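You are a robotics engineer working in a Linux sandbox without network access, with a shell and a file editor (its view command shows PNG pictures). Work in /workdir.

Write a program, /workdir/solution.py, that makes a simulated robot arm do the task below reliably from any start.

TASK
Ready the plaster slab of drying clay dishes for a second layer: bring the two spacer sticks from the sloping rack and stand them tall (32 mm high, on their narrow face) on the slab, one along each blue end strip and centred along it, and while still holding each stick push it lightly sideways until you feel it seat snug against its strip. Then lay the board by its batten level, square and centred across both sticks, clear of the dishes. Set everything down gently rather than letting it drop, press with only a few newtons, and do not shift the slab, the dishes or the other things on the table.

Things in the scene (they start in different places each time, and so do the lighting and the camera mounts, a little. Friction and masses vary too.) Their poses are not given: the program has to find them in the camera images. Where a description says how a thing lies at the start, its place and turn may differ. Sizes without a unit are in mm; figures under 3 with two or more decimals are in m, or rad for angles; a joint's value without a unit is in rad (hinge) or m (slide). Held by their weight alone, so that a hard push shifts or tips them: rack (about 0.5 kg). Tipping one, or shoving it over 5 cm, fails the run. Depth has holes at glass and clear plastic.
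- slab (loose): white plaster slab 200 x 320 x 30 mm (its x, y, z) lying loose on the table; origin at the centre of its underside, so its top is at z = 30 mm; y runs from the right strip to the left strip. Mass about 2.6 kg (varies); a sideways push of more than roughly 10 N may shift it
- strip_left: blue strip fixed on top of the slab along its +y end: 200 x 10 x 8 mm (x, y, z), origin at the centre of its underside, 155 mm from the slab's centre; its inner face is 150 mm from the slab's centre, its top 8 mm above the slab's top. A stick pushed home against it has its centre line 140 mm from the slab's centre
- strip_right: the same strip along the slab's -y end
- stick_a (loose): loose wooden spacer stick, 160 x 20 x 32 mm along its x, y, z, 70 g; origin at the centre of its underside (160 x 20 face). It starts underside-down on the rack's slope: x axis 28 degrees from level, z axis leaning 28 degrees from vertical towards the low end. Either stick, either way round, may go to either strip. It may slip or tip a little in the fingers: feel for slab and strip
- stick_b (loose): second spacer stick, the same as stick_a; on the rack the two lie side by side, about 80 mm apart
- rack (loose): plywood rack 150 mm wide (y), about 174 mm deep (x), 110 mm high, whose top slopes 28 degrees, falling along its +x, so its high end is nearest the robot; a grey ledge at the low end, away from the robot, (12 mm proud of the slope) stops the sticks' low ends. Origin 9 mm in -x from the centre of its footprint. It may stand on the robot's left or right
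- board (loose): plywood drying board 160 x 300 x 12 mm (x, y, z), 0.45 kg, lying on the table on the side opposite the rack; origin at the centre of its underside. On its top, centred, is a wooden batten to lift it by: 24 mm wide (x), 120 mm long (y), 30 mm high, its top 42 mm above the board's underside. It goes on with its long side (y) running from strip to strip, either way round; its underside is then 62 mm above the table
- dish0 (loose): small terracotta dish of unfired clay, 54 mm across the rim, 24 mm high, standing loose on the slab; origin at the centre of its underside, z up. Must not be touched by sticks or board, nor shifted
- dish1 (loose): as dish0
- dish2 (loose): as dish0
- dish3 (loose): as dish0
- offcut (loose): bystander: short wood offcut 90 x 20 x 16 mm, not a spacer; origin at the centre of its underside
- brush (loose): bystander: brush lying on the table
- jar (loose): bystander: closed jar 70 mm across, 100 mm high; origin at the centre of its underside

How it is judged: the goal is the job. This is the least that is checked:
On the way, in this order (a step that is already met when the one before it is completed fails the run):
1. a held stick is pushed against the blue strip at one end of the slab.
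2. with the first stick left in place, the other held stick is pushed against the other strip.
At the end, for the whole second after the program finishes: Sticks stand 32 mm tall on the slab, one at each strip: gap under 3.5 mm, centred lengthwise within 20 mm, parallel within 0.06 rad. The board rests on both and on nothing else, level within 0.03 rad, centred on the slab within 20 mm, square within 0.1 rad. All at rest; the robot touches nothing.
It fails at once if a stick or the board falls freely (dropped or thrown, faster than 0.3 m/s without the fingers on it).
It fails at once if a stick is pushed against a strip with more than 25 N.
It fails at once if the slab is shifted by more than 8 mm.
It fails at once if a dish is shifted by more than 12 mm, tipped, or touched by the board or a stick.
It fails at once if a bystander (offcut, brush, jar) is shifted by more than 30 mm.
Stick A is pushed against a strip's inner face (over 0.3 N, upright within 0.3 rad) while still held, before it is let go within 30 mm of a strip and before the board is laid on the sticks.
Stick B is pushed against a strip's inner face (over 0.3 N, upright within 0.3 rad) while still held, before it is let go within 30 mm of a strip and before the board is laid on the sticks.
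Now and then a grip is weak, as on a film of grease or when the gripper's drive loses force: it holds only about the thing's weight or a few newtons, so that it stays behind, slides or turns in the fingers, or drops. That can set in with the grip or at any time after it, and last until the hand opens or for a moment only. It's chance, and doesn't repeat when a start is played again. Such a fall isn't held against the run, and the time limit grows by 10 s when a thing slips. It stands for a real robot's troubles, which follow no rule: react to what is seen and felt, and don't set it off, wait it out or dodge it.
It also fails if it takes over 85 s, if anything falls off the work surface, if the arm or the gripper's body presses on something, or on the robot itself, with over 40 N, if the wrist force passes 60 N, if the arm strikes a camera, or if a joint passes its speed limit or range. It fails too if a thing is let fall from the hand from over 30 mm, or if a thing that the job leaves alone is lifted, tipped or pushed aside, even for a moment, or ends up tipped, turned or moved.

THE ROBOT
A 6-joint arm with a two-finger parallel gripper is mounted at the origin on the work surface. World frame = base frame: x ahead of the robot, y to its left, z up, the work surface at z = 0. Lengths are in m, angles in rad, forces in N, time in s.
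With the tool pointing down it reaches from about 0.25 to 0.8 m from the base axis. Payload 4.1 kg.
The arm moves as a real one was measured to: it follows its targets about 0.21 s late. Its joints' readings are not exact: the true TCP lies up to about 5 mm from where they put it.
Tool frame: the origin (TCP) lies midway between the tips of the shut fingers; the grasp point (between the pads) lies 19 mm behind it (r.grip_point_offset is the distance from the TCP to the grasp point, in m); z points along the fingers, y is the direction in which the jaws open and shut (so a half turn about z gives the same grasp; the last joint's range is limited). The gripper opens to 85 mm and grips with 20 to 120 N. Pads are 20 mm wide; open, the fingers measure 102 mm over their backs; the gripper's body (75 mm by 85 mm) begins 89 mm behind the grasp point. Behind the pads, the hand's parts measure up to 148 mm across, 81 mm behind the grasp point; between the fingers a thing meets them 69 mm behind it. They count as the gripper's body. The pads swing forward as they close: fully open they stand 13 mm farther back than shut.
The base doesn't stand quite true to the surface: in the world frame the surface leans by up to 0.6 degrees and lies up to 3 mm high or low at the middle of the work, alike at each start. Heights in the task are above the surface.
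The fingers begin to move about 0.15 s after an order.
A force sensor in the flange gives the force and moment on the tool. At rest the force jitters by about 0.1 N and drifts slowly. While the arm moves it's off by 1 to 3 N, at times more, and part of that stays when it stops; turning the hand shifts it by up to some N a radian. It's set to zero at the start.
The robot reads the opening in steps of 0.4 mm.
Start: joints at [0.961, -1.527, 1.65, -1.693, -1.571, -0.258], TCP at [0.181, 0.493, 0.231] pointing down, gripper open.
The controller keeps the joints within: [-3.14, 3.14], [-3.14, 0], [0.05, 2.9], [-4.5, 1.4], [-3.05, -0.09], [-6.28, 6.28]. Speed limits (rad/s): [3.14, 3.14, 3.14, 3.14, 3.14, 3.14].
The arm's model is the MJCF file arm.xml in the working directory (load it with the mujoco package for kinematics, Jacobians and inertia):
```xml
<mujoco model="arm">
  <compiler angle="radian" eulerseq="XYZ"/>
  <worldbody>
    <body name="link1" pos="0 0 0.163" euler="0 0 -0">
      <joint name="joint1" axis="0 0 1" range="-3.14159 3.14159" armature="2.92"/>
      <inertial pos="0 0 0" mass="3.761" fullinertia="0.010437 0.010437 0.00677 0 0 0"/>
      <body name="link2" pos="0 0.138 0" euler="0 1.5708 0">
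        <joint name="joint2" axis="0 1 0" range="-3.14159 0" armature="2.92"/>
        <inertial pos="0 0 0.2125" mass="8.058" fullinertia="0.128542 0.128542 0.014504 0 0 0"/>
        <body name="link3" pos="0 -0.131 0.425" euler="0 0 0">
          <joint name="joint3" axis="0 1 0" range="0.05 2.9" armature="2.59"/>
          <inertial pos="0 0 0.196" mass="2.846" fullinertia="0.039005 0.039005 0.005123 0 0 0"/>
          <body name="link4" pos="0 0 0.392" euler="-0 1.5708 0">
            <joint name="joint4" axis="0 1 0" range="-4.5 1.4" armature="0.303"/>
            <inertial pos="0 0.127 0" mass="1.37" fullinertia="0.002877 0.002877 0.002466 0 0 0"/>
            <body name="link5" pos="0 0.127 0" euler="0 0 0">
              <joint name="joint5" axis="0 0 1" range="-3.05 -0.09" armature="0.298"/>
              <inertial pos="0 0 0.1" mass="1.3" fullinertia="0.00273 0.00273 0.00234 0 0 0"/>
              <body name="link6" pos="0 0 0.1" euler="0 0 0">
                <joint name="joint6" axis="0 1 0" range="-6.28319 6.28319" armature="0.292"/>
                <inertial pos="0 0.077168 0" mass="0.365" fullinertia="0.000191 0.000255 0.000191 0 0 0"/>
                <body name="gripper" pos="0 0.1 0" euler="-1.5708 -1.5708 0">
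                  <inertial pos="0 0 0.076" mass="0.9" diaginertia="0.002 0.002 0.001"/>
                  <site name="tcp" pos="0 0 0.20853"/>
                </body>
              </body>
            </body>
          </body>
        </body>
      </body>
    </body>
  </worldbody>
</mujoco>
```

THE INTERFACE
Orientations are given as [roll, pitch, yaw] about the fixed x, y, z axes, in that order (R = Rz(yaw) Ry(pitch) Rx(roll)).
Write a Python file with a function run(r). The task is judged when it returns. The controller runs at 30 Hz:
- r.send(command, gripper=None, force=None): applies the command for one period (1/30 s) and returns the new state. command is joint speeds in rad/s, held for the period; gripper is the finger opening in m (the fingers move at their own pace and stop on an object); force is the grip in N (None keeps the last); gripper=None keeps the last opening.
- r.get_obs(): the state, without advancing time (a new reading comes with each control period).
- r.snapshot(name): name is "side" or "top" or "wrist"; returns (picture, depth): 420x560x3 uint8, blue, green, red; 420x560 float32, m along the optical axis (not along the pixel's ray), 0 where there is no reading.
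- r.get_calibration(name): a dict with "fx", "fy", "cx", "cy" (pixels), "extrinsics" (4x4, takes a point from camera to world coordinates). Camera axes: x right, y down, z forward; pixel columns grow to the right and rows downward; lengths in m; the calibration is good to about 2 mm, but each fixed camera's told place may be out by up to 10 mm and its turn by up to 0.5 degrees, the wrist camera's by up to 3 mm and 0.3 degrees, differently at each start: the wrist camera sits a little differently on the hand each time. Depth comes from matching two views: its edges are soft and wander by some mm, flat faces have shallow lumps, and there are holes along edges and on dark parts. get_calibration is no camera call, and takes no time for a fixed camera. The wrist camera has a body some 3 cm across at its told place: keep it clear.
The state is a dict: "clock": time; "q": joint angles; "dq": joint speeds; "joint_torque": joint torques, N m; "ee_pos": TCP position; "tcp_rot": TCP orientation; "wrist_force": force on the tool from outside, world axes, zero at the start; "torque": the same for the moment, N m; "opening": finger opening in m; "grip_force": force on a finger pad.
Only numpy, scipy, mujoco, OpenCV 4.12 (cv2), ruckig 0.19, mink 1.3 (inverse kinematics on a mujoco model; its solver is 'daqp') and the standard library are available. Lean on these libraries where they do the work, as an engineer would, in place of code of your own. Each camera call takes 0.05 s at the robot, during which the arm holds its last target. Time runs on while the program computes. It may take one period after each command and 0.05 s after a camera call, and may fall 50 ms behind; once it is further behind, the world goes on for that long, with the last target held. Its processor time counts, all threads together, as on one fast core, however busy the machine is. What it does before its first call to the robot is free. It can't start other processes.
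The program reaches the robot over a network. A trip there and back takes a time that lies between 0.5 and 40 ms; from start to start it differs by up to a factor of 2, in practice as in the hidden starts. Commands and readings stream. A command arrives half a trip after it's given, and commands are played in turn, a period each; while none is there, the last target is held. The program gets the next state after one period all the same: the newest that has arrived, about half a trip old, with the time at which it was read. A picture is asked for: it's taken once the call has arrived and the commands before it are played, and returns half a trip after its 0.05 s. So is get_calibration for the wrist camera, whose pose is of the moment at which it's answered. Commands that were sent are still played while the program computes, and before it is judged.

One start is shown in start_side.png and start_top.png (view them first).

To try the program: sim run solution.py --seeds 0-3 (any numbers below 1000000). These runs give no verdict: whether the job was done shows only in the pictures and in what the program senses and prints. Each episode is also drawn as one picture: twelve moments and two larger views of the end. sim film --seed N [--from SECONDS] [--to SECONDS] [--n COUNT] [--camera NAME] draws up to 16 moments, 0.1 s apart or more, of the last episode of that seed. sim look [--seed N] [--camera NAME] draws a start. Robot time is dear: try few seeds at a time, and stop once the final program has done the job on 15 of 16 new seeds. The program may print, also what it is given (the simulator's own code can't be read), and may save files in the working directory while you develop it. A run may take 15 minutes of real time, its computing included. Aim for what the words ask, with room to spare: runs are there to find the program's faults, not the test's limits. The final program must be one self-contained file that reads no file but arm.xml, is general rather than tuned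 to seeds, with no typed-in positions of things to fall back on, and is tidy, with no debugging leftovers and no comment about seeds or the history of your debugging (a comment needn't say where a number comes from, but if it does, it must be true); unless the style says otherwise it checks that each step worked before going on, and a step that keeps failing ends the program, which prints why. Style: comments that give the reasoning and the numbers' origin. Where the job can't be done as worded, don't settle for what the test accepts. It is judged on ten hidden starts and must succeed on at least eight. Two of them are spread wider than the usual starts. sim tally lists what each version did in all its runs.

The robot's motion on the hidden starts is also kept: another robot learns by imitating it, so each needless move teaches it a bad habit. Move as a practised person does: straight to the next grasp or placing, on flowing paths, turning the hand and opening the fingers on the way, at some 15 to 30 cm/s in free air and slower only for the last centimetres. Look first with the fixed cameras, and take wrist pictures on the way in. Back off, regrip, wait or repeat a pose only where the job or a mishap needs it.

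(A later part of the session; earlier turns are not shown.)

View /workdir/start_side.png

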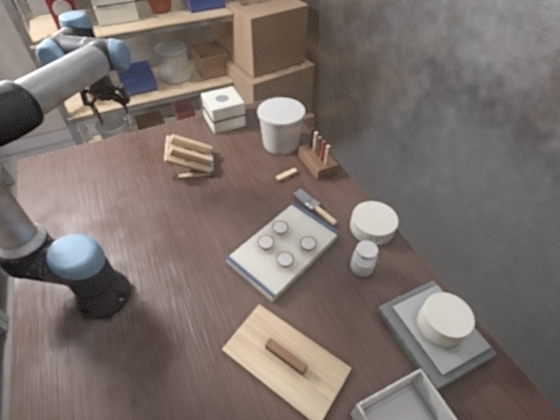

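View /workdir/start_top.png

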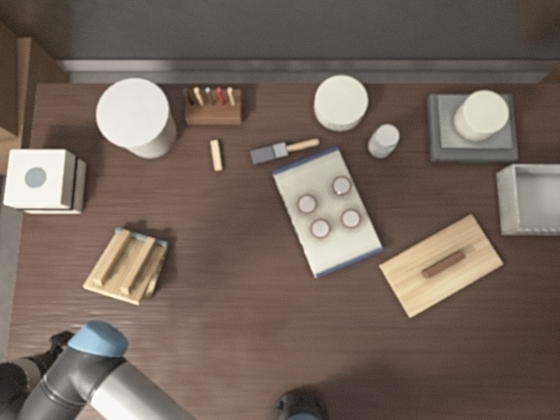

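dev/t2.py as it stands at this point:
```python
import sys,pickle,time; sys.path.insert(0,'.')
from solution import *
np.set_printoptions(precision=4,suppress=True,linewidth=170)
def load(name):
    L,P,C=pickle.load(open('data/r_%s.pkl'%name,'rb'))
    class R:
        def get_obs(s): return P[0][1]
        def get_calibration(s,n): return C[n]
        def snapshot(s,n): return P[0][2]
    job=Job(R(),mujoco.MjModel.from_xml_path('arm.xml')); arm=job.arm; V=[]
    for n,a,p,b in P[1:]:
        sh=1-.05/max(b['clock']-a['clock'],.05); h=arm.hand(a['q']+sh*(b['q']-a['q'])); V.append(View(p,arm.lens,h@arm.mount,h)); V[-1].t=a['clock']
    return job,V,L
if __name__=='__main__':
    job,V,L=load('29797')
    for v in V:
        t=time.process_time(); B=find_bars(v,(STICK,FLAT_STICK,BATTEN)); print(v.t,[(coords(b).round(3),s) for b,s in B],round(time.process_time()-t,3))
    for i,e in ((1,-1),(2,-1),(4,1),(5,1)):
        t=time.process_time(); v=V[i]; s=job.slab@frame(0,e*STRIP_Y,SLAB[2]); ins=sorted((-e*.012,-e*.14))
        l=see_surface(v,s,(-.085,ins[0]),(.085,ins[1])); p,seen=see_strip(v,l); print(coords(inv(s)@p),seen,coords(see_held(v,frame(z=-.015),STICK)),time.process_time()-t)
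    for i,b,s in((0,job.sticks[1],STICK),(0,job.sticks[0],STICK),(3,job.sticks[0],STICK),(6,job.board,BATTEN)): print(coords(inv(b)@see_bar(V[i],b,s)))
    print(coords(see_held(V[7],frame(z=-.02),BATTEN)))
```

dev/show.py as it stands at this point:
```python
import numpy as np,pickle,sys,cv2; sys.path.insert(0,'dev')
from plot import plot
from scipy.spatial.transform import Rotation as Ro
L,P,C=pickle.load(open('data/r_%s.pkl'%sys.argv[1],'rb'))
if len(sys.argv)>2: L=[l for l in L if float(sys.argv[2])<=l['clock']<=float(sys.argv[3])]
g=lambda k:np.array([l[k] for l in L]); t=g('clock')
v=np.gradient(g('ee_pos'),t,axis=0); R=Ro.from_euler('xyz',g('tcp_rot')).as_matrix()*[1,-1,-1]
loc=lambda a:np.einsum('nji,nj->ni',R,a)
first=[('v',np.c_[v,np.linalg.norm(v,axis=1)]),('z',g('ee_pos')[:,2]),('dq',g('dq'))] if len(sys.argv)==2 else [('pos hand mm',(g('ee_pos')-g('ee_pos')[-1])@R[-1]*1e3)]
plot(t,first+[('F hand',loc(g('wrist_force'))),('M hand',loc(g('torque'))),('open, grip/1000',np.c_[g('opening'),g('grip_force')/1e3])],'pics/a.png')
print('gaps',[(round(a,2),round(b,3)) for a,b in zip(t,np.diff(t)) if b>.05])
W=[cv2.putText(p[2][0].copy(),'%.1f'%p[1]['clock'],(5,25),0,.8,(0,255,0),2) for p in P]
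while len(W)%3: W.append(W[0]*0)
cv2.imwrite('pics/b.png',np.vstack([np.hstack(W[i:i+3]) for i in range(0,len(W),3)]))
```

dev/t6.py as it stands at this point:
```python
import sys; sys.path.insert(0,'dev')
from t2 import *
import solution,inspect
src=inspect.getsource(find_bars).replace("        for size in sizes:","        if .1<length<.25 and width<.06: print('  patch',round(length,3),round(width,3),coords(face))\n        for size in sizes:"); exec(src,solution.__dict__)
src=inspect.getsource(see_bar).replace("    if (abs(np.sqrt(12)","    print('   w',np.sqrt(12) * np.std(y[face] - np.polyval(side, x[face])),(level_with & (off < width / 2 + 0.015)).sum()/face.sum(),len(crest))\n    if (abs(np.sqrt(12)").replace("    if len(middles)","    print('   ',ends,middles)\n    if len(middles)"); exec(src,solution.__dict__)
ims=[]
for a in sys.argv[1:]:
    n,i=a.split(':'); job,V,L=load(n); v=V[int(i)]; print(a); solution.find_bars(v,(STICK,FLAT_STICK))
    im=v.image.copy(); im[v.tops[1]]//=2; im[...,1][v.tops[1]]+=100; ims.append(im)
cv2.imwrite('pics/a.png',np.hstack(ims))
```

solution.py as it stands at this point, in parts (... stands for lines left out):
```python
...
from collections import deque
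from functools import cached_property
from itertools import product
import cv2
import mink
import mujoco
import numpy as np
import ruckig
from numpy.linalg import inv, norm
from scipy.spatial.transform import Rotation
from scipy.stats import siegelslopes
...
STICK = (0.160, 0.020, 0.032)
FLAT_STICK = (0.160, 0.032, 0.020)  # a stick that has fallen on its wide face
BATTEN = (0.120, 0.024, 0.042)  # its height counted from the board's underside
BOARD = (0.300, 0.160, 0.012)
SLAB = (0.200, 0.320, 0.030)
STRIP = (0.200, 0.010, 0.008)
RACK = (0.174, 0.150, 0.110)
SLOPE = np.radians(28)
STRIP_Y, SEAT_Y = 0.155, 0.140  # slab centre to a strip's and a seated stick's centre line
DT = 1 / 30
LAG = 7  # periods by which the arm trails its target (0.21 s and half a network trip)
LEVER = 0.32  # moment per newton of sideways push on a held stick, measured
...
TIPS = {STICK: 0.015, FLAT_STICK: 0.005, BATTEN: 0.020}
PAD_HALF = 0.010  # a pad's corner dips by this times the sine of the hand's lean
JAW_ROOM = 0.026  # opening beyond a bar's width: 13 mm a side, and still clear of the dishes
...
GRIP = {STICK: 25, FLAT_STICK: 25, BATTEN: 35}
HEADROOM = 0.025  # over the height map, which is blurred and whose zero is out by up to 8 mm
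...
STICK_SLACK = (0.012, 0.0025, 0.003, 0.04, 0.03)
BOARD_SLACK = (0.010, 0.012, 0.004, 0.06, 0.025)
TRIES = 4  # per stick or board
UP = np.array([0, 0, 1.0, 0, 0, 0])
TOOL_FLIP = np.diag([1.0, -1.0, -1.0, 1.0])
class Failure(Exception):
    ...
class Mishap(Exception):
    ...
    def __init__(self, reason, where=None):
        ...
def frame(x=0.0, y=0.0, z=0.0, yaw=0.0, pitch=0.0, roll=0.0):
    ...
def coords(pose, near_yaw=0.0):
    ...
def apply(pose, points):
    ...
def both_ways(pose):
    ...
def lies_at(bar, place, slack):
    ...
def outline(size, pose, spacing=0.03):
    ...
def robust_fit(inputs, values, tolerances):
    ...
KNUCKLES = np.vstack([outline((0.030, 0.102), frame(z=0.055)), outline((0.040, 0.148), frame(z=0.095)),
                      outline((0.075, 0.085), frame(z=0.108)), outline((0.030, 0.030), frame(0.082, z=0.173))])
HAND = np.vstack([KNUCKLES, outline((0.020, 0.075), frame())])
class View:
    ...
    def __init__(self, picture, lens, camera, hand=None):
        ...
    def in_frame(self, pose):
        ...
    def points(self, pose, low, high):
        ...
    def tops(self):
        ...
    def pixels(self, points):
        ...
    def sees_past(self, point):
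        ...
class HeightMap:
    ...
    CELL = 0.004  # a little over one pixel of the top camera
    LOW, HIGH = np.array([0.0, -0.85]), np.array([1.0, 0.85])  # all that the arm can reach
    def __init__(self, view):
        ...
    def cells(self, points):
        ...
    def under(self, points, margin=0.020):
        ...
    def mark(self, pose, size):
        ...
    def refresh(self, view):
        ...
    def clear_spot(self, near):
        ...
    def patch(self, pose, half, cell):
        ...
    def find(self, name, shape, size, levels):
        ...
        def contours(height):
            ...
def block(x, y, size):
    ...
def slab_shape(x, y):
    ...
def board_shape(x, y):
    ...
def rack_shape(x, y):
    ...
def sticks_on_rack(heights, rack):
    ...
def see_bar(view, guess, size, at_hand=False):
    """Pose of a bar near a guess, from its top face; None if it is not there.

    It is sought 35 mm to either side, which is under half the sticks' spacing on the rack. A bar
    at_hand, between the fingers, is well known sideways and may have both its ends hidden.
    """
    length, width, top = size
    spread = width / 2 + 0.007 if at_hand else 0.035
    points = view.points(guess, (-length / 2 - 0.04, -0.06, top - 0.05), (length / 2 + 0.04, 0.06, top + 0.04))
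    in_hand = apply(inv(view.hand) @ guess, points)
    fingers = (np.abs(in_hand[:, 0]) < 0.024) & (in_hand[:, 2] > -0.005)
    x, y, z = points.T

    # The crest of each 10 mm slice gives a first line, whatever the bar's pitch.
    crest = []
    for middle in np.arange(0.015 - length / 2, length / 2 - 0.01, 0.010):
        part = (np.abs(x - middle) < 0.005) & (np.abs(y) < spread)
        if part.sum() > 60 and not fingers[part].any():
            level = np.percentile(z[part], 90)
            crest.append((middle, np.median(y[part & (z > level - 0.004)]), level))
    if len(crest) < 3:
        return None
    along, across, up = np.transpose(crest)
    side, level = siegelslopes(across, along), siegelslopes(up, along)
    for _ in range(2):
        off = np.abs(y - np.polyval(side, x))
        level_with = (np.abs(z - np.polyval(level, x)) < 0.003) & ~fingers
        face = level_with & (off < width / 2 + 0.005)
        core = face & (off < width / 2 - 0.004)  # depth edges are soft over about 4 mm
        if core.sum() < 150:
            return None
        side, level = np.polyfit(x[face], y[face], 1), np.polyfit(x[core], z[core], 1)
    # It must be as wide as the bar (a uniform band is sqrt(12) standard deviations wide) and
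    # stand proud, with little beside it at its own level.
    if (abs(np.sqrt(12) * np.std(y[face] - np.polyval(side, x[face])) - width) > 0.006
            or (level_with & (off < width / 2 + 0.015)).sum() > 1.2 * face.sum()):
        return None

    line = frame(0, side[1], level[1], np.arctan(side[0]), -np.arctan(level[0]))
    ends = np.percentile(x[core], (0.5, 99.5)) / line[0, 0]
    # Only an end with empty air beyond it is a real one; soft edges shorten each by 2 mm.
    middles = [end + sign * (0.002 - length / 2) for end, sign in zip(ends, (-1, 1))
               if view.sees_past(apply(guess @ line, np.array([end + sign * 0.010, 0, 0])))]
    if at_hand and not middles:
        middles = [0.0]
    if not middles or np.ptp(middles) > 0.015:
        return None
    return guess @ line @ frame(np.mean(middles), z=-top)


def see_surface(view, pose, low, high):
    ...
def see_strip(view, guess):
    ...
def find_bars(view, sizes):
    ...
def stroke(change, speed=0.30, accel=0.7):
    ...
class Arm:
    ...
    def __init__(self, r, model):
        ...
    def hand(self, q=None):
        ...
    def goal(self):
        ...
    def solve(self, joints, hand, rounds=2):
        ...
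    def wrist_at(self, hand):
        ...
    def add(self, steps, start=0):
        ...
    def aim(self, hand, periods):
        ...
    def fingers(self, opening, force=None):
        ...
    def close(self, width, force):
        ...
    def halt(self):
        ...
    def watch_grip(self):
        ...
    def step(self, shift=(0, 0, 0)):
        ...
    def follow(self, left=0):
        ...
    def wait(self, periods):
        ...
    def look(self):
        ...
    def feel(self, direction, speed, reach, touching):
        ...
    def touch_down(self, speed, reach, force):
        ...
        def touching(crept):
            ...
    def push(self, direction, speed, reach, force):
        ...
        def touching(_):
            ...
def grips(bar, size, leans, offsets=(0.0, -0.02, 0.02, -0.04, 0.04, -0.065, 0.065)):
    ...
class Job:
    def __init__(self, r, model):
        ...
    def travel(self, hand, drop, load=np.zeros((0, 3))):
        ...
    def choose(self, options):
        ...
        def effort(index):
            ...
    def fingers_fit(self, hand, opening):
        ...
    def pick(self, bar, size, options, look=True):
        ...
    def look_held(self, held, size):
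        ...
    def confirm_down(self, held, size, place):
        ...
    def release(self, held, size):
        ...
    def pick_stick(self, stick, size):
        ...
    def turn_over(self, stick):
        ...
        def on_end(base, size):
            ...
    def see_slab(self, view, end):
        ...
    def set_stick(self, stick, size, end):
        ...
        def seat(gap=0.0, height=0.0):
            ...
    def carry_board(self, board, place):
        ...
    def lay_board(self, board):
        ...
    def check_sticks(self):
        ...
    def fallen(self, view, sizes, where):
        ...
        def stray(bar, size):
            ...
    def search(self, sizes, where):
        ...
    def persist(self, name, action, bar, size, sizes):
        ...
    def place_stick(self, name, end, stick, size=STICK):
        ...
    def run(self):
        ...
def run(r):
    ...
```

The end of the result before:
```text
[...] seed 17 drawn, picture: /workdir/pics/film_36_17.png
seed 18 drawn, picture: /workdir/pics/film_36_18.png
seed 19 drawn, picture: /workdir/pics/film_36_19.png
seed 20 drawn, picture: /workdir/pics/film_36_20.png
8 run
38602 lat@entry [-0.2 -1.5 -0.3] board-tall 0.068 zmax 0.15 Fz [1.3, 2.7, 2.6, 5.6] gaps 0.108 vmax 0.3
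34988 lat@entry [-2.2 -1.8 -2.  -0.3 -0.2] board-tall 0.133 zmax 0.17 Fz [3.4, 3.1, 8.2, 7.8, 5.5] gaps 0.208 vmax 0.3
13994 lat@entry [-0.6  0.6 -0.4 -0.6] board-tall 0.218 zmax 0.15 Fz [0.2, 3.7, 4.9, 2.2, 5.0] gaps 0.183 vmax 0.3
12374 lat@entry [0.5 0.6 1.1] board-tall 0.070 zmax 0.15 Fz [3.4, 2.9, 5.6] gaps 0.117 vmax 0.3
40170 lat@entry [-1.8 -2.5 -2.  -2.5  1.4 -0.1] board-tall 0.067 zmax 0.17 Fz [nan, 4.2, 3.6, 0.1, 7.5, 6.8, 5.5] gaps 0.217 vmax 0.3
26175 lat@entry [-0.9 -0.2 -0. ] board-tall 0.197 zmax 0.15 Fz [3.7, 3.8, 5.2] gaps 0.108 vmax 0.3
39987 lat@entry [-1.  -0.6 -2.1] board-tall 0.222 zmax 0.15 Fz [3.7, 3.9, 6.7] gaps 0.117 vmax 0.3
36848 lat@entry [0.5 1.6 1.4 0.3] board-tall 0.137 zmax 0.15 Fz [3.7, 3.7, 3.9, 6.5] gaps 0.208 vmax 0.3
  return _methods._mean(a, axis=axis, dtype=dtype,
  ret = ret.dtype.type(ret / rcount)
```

```bash
cd /workdir; cat > dev/t8.py <<'E'
import sys; sys.path.insert(0,'dev')
from t2 import *
import solution,inspect
src=inspect.getsource(see_bar).replace("    if len(crest) < 3","    print('  crest',np.round(np.array(crest).T*1e3,1))\n    if len(crest) < 3").replace("    if (abs(np.sqrt(12)","    print('   w',np.sqrt(12) * np.std(y[face] - np.polyval(side, x[face])),(level_with & (off < width / 2 + 0.015)).sum()/face.sum(),side,level); DBG.append((x,y,z,face))\n    if (abs(np.sqrt(12)").replace("    if at_hand and","    print('   ',ends,middles)\n    if at_hand and"); solution.DBG=[]; exec(src,solution.__dict__)
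ims=[];top=[]
for n in ('38602','12374','36848'):
    job,V,L=load(n); s=min(job.sticks,key=lambda s:norm((s-job.slab)[:3,3])); print(n,solution.see_bar(V[0],s,STICK) is None); ims.append(V[0].image)
for n,t in (('34988',26.6),('40170',27.05),('39987',26.35)):
    job,V,L=load(n); v=min(V,key=lambda v:abs(v.t-t)); print(n,coords(inv(v.hand)@solution.see_bar(v,v.hand@frame(z=-.02),BATTEN,True))); ims.append(v.image)
    x,y,z,f=solution.DBG[-1]; im=np.zeros((420,560,3),np.uint8); im[(210+y*3000).astype(int),np.clip(280+x*2700,0,559).astype(int)]=np.where(f[:,None],(0,255,0),(90,90,90)); im[(210+y[f]*3000).astype(int),np.clip(280+x[f]*2700,0,559).astype(int)]=(0,255,0); top.append(im)
cv2.imwrite('pics/c.png',np.vstack([np.hstack(ims[:3]),np.hstack(ims[3:]),np.hstack(top)]))
E
python dev/t8.py; python dev/show.py 39987 6 9
```

View /workdir/pics/c.png

View /workdir/pics/a.png

```text
  crest [[-55.  -45.  -35.  -25.  -15.   -5.    5.   15.   25.   35.   45.   55.   65. ]
 [-14.4 -14.2 -14.2 -13.6 -14.2 -14.2 -13.9 -14.2 -14.  -14.  -13.9 -14.2 -14.2]
 [ 27.9  28.2  28.3  28.3  28.6  28.6  28.7  28.7  29.   29.1  29.2  29.3  29.6]]
   w 0.018898114662719748 1.0 [ 0.0003 -0.0142] [0.0112 0.0283]
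    [-0.0776  0.077 ] []
38602 True
  crest [[-65.  -55.  -45.  -35.  -25.  -15.   -5.    5.   15.   25.   35.   45.   55.   65. ]
 [  4.5  10.4   9.1   8.4   9.1   8.8   8.4   9.    9.    8.6   8.7   8.6   8.7   8.5]
 [ 34.7  35.1  35.   35.1  34.8  35.1  35.2  35.2  35.2  35.5  35.5  35.5  35.5  35.6]]
   w 0.018672590795666206 1.0 [-0.0016  0.0087] [0.0052 0.035 ]
    [-0.0618  0.0872] []
12374 True
  crest [[-65.  -55.  -45.  -35.  -25.  -15.   -5.    5.   15.   25.   35.   45.   55.   65. ]
 [  3.    3.    2.7   2.9   2.1   2.    2.    2.6   2.2   2.    1.7   2.1   1.5   1.2]
 [ 32.7  32.6  32.8  32.8  33.   33.   33.2  33.1  33.3  33.4  33.5  33.5  33.4  33.6]]
   w 0.01855016789346662 1.0 [-0.0142  0.0021] [0.0068 0.0328]
    [-0.0719  0.0845] []
36848 True
  crest [[-45.  -35.   35.   45. ]
 [  1.9   1.   -4.8  -5.8]
 [ 41.3  41.5  42.2  42.3]]
   w 0.021561293699457595 1.0058345488643468 [-0.0796 -0.0019] [0.0091 0.0412]
    [-0.0615  0.0565] [np.float64(-0.0015228319579935617)]
34988 [-0.0011 -0.0018 -0.0208 -0.0794 -0.0091 -0.    ]
  crest [[-45.  -35.   35.   45. ]
 [  2.2   2.1  -3.   -3.8]
 [ 41.8  41.7  42.3  42.4]]
   w 0.021638979194341084 1.0052303359485013 [-0.0665 -0.0005] [0.0061 0.0414]
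    [-0.0588  0.059 ] [np.float64(0.0010036862874436142)]
40170 [ 0.0013 -0.0006 -0.0206 -0.0664 -0.0061  0.    ]
  crest [[-45.  -35.   35.   45. ]
 [ -1.8  -1.3   0.8   1.6]
 [ 42.2  42.   42.3  42.5]]
   w 0.021607066983313137 1.0035756853396902 [ 0.0329 -0.0002] [0.003  0.0416]
    [-0.0589  0.06  ] [np.float64(0.0020137176017822334)]
39987 [ 0.0021 -0.0001 -0.0204  0.0328 -0.003   0.    ]
gaps [(np.float64(8.51), np.float64(0.117))]
```

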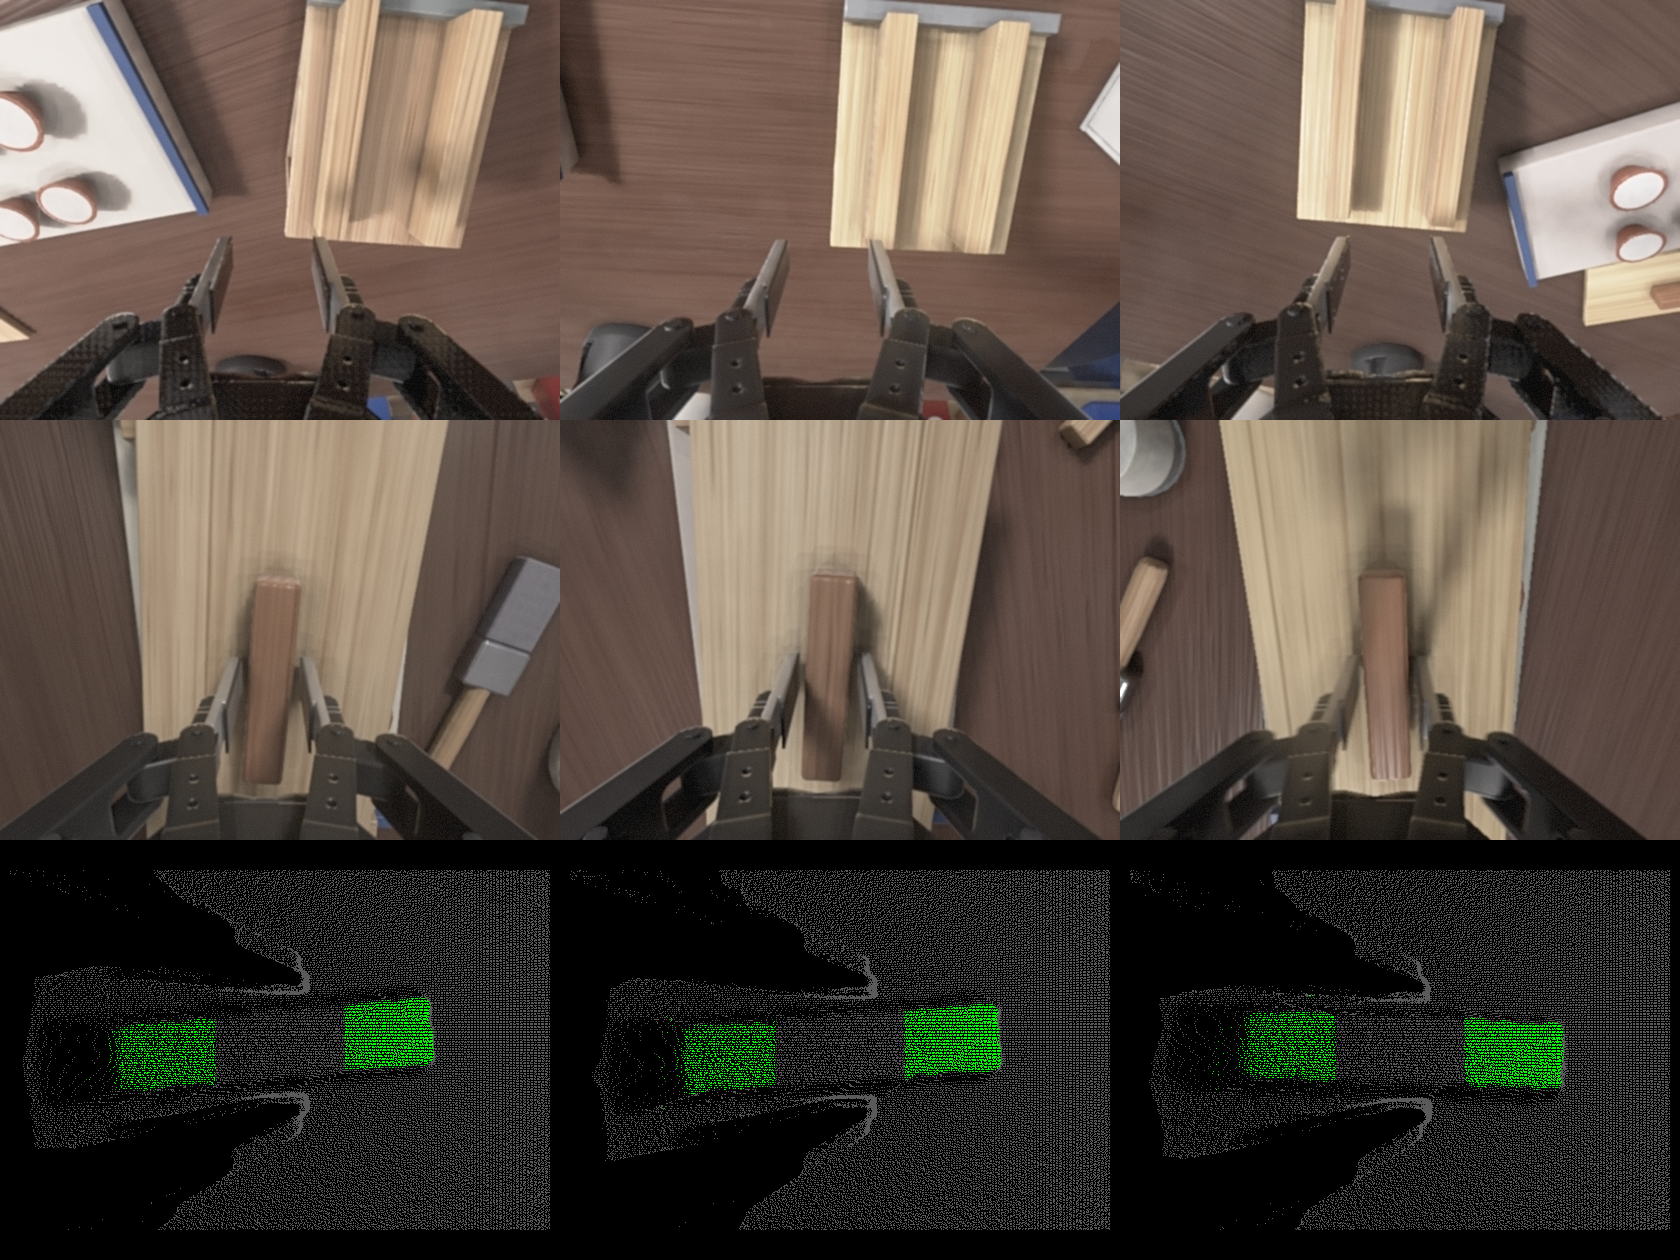

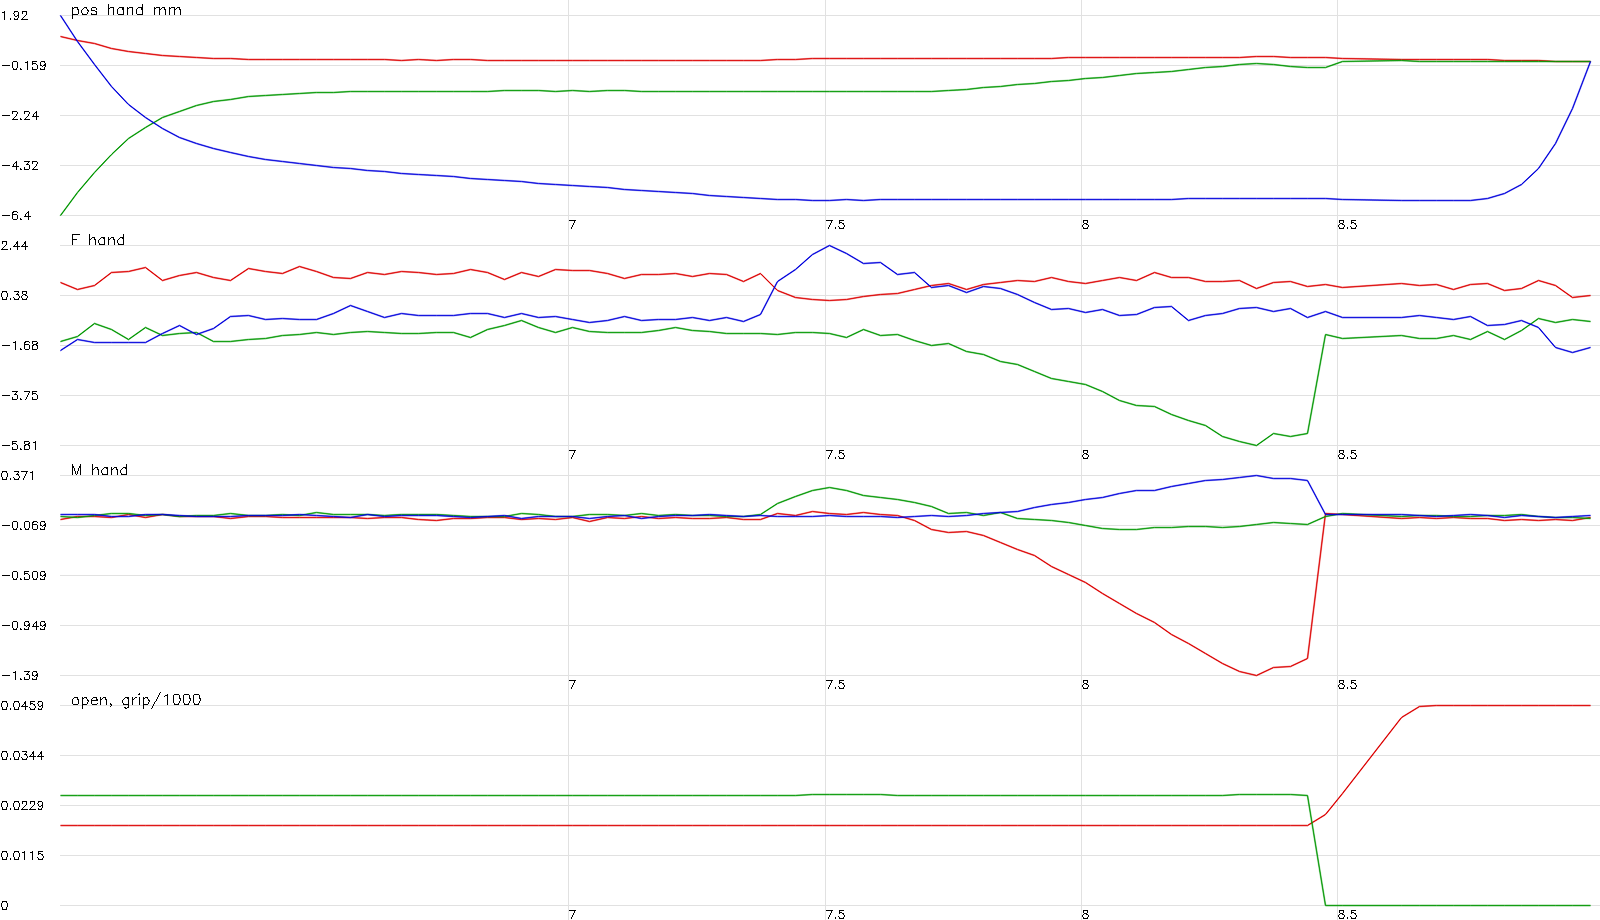

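```bash
cd /workdir; python - <<'E'
import sys; sys.path.insert(0,'dev')
from t2 import *
ims=[]
job,V,L=load('39987')
for v in V[:4]:
    print(v.t); ims.append(v.image)
    if v is not V[0]: job.arm.view=v; b=see_bar(v,v.hand@frame(z=-.015),STICK,True); print('held',coords(inv(v.hand)@b))
    e=min((1,-1),key=lambda e:norm((job.slab@frame(y=e*.15)-job.rack)[:3,3])); job.see_slab(v,e)
ims=ims[1:]
for n,t0,t1 in (('34988',20,26.8),('40170',21,27.2),('39987',20,27)):
    job,V,L=load(n)
    for v in V:
        if t0<v.t<t1:
            b=see_bar(v,v.hand@frame(z=-.02),BATTEN,True); print(n,v.t,None if b is None else coords(inv(v.hand)@b))
            if n=='34988' and b is not None: ims.append(v.image)
cv2.imwrite('pics/c.png',np.vstack([np.hstack(ims[:3]),np.hstack(ims[-3:])]))
E
python dev/show.py 34988 21 27
```

View /workdir/pics/c.png

View /workdir/pics/a.png

```text
1.8417
4.925
held [-0.001   0.0001 -0.0158 -0.0034 -0.0022 -0.    ]
strip [-0.007  -0.0127  0.0021 -0.0003 -0.0135  0.0039] 0.194
5.4667
held [-0.0005  0.0001 -0.0158 -0.0032 -0.0019 -0.    ]
strip [-0.001   0.0036  0.0007 -0.0185  0.0012 -0.001 ] 0.05
8.5083
held [-0.0005  0.0001 -0.0159  0.0041 -0.0018 -0.    ]
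strip [ 0.001   0.0002 -0.0002  0.     -0.0003 -0.0001] 0.027
34988 20.3 None
34988 23.9833 [-0.0007 -0.0019 -0.0209 -0.0802 -0.0094  0.    ]
34988 24.5 [-0.0009 -0.0019 -0.021  -0.0785 -0.0097 -0.    ]
34988 26.625 [-0.0011 -0.0018 -0.0208 -0.0794 -0.0091 -0.    ]
40170 21.25 None
40170 24.8833 [ 0.0014 -0.0007 -0.0207 -0.061  -0.0067 -0.    ]
40170 25.4083 [ 0.0013 -0.0008 -0.0207 -0.061  -0.0064  0.    ]
40170 27.075 [ 0.0013 -0.0006 -0.0206 -0.0664 -0.0061  0.    ]
39987 20.4333 None
39987 23.7833 [ 0.0023  0.0002 -0.0205  0.0326  0.0019  0.    ]
39987 24.2917 [ 0.0023  0.0002 -0.0205  0.0342  0.0018  0.    ]
39987 26.375 [ 0.0021 -0.0001 -0.0204  0.0328 -0.003   0.    ]
gaps [(np.float64(23.98), np.float64(0.117)), (np.float64(24.5), np.float64(0.125)), (np.float64(26.62), np.float64(0.117))]
```

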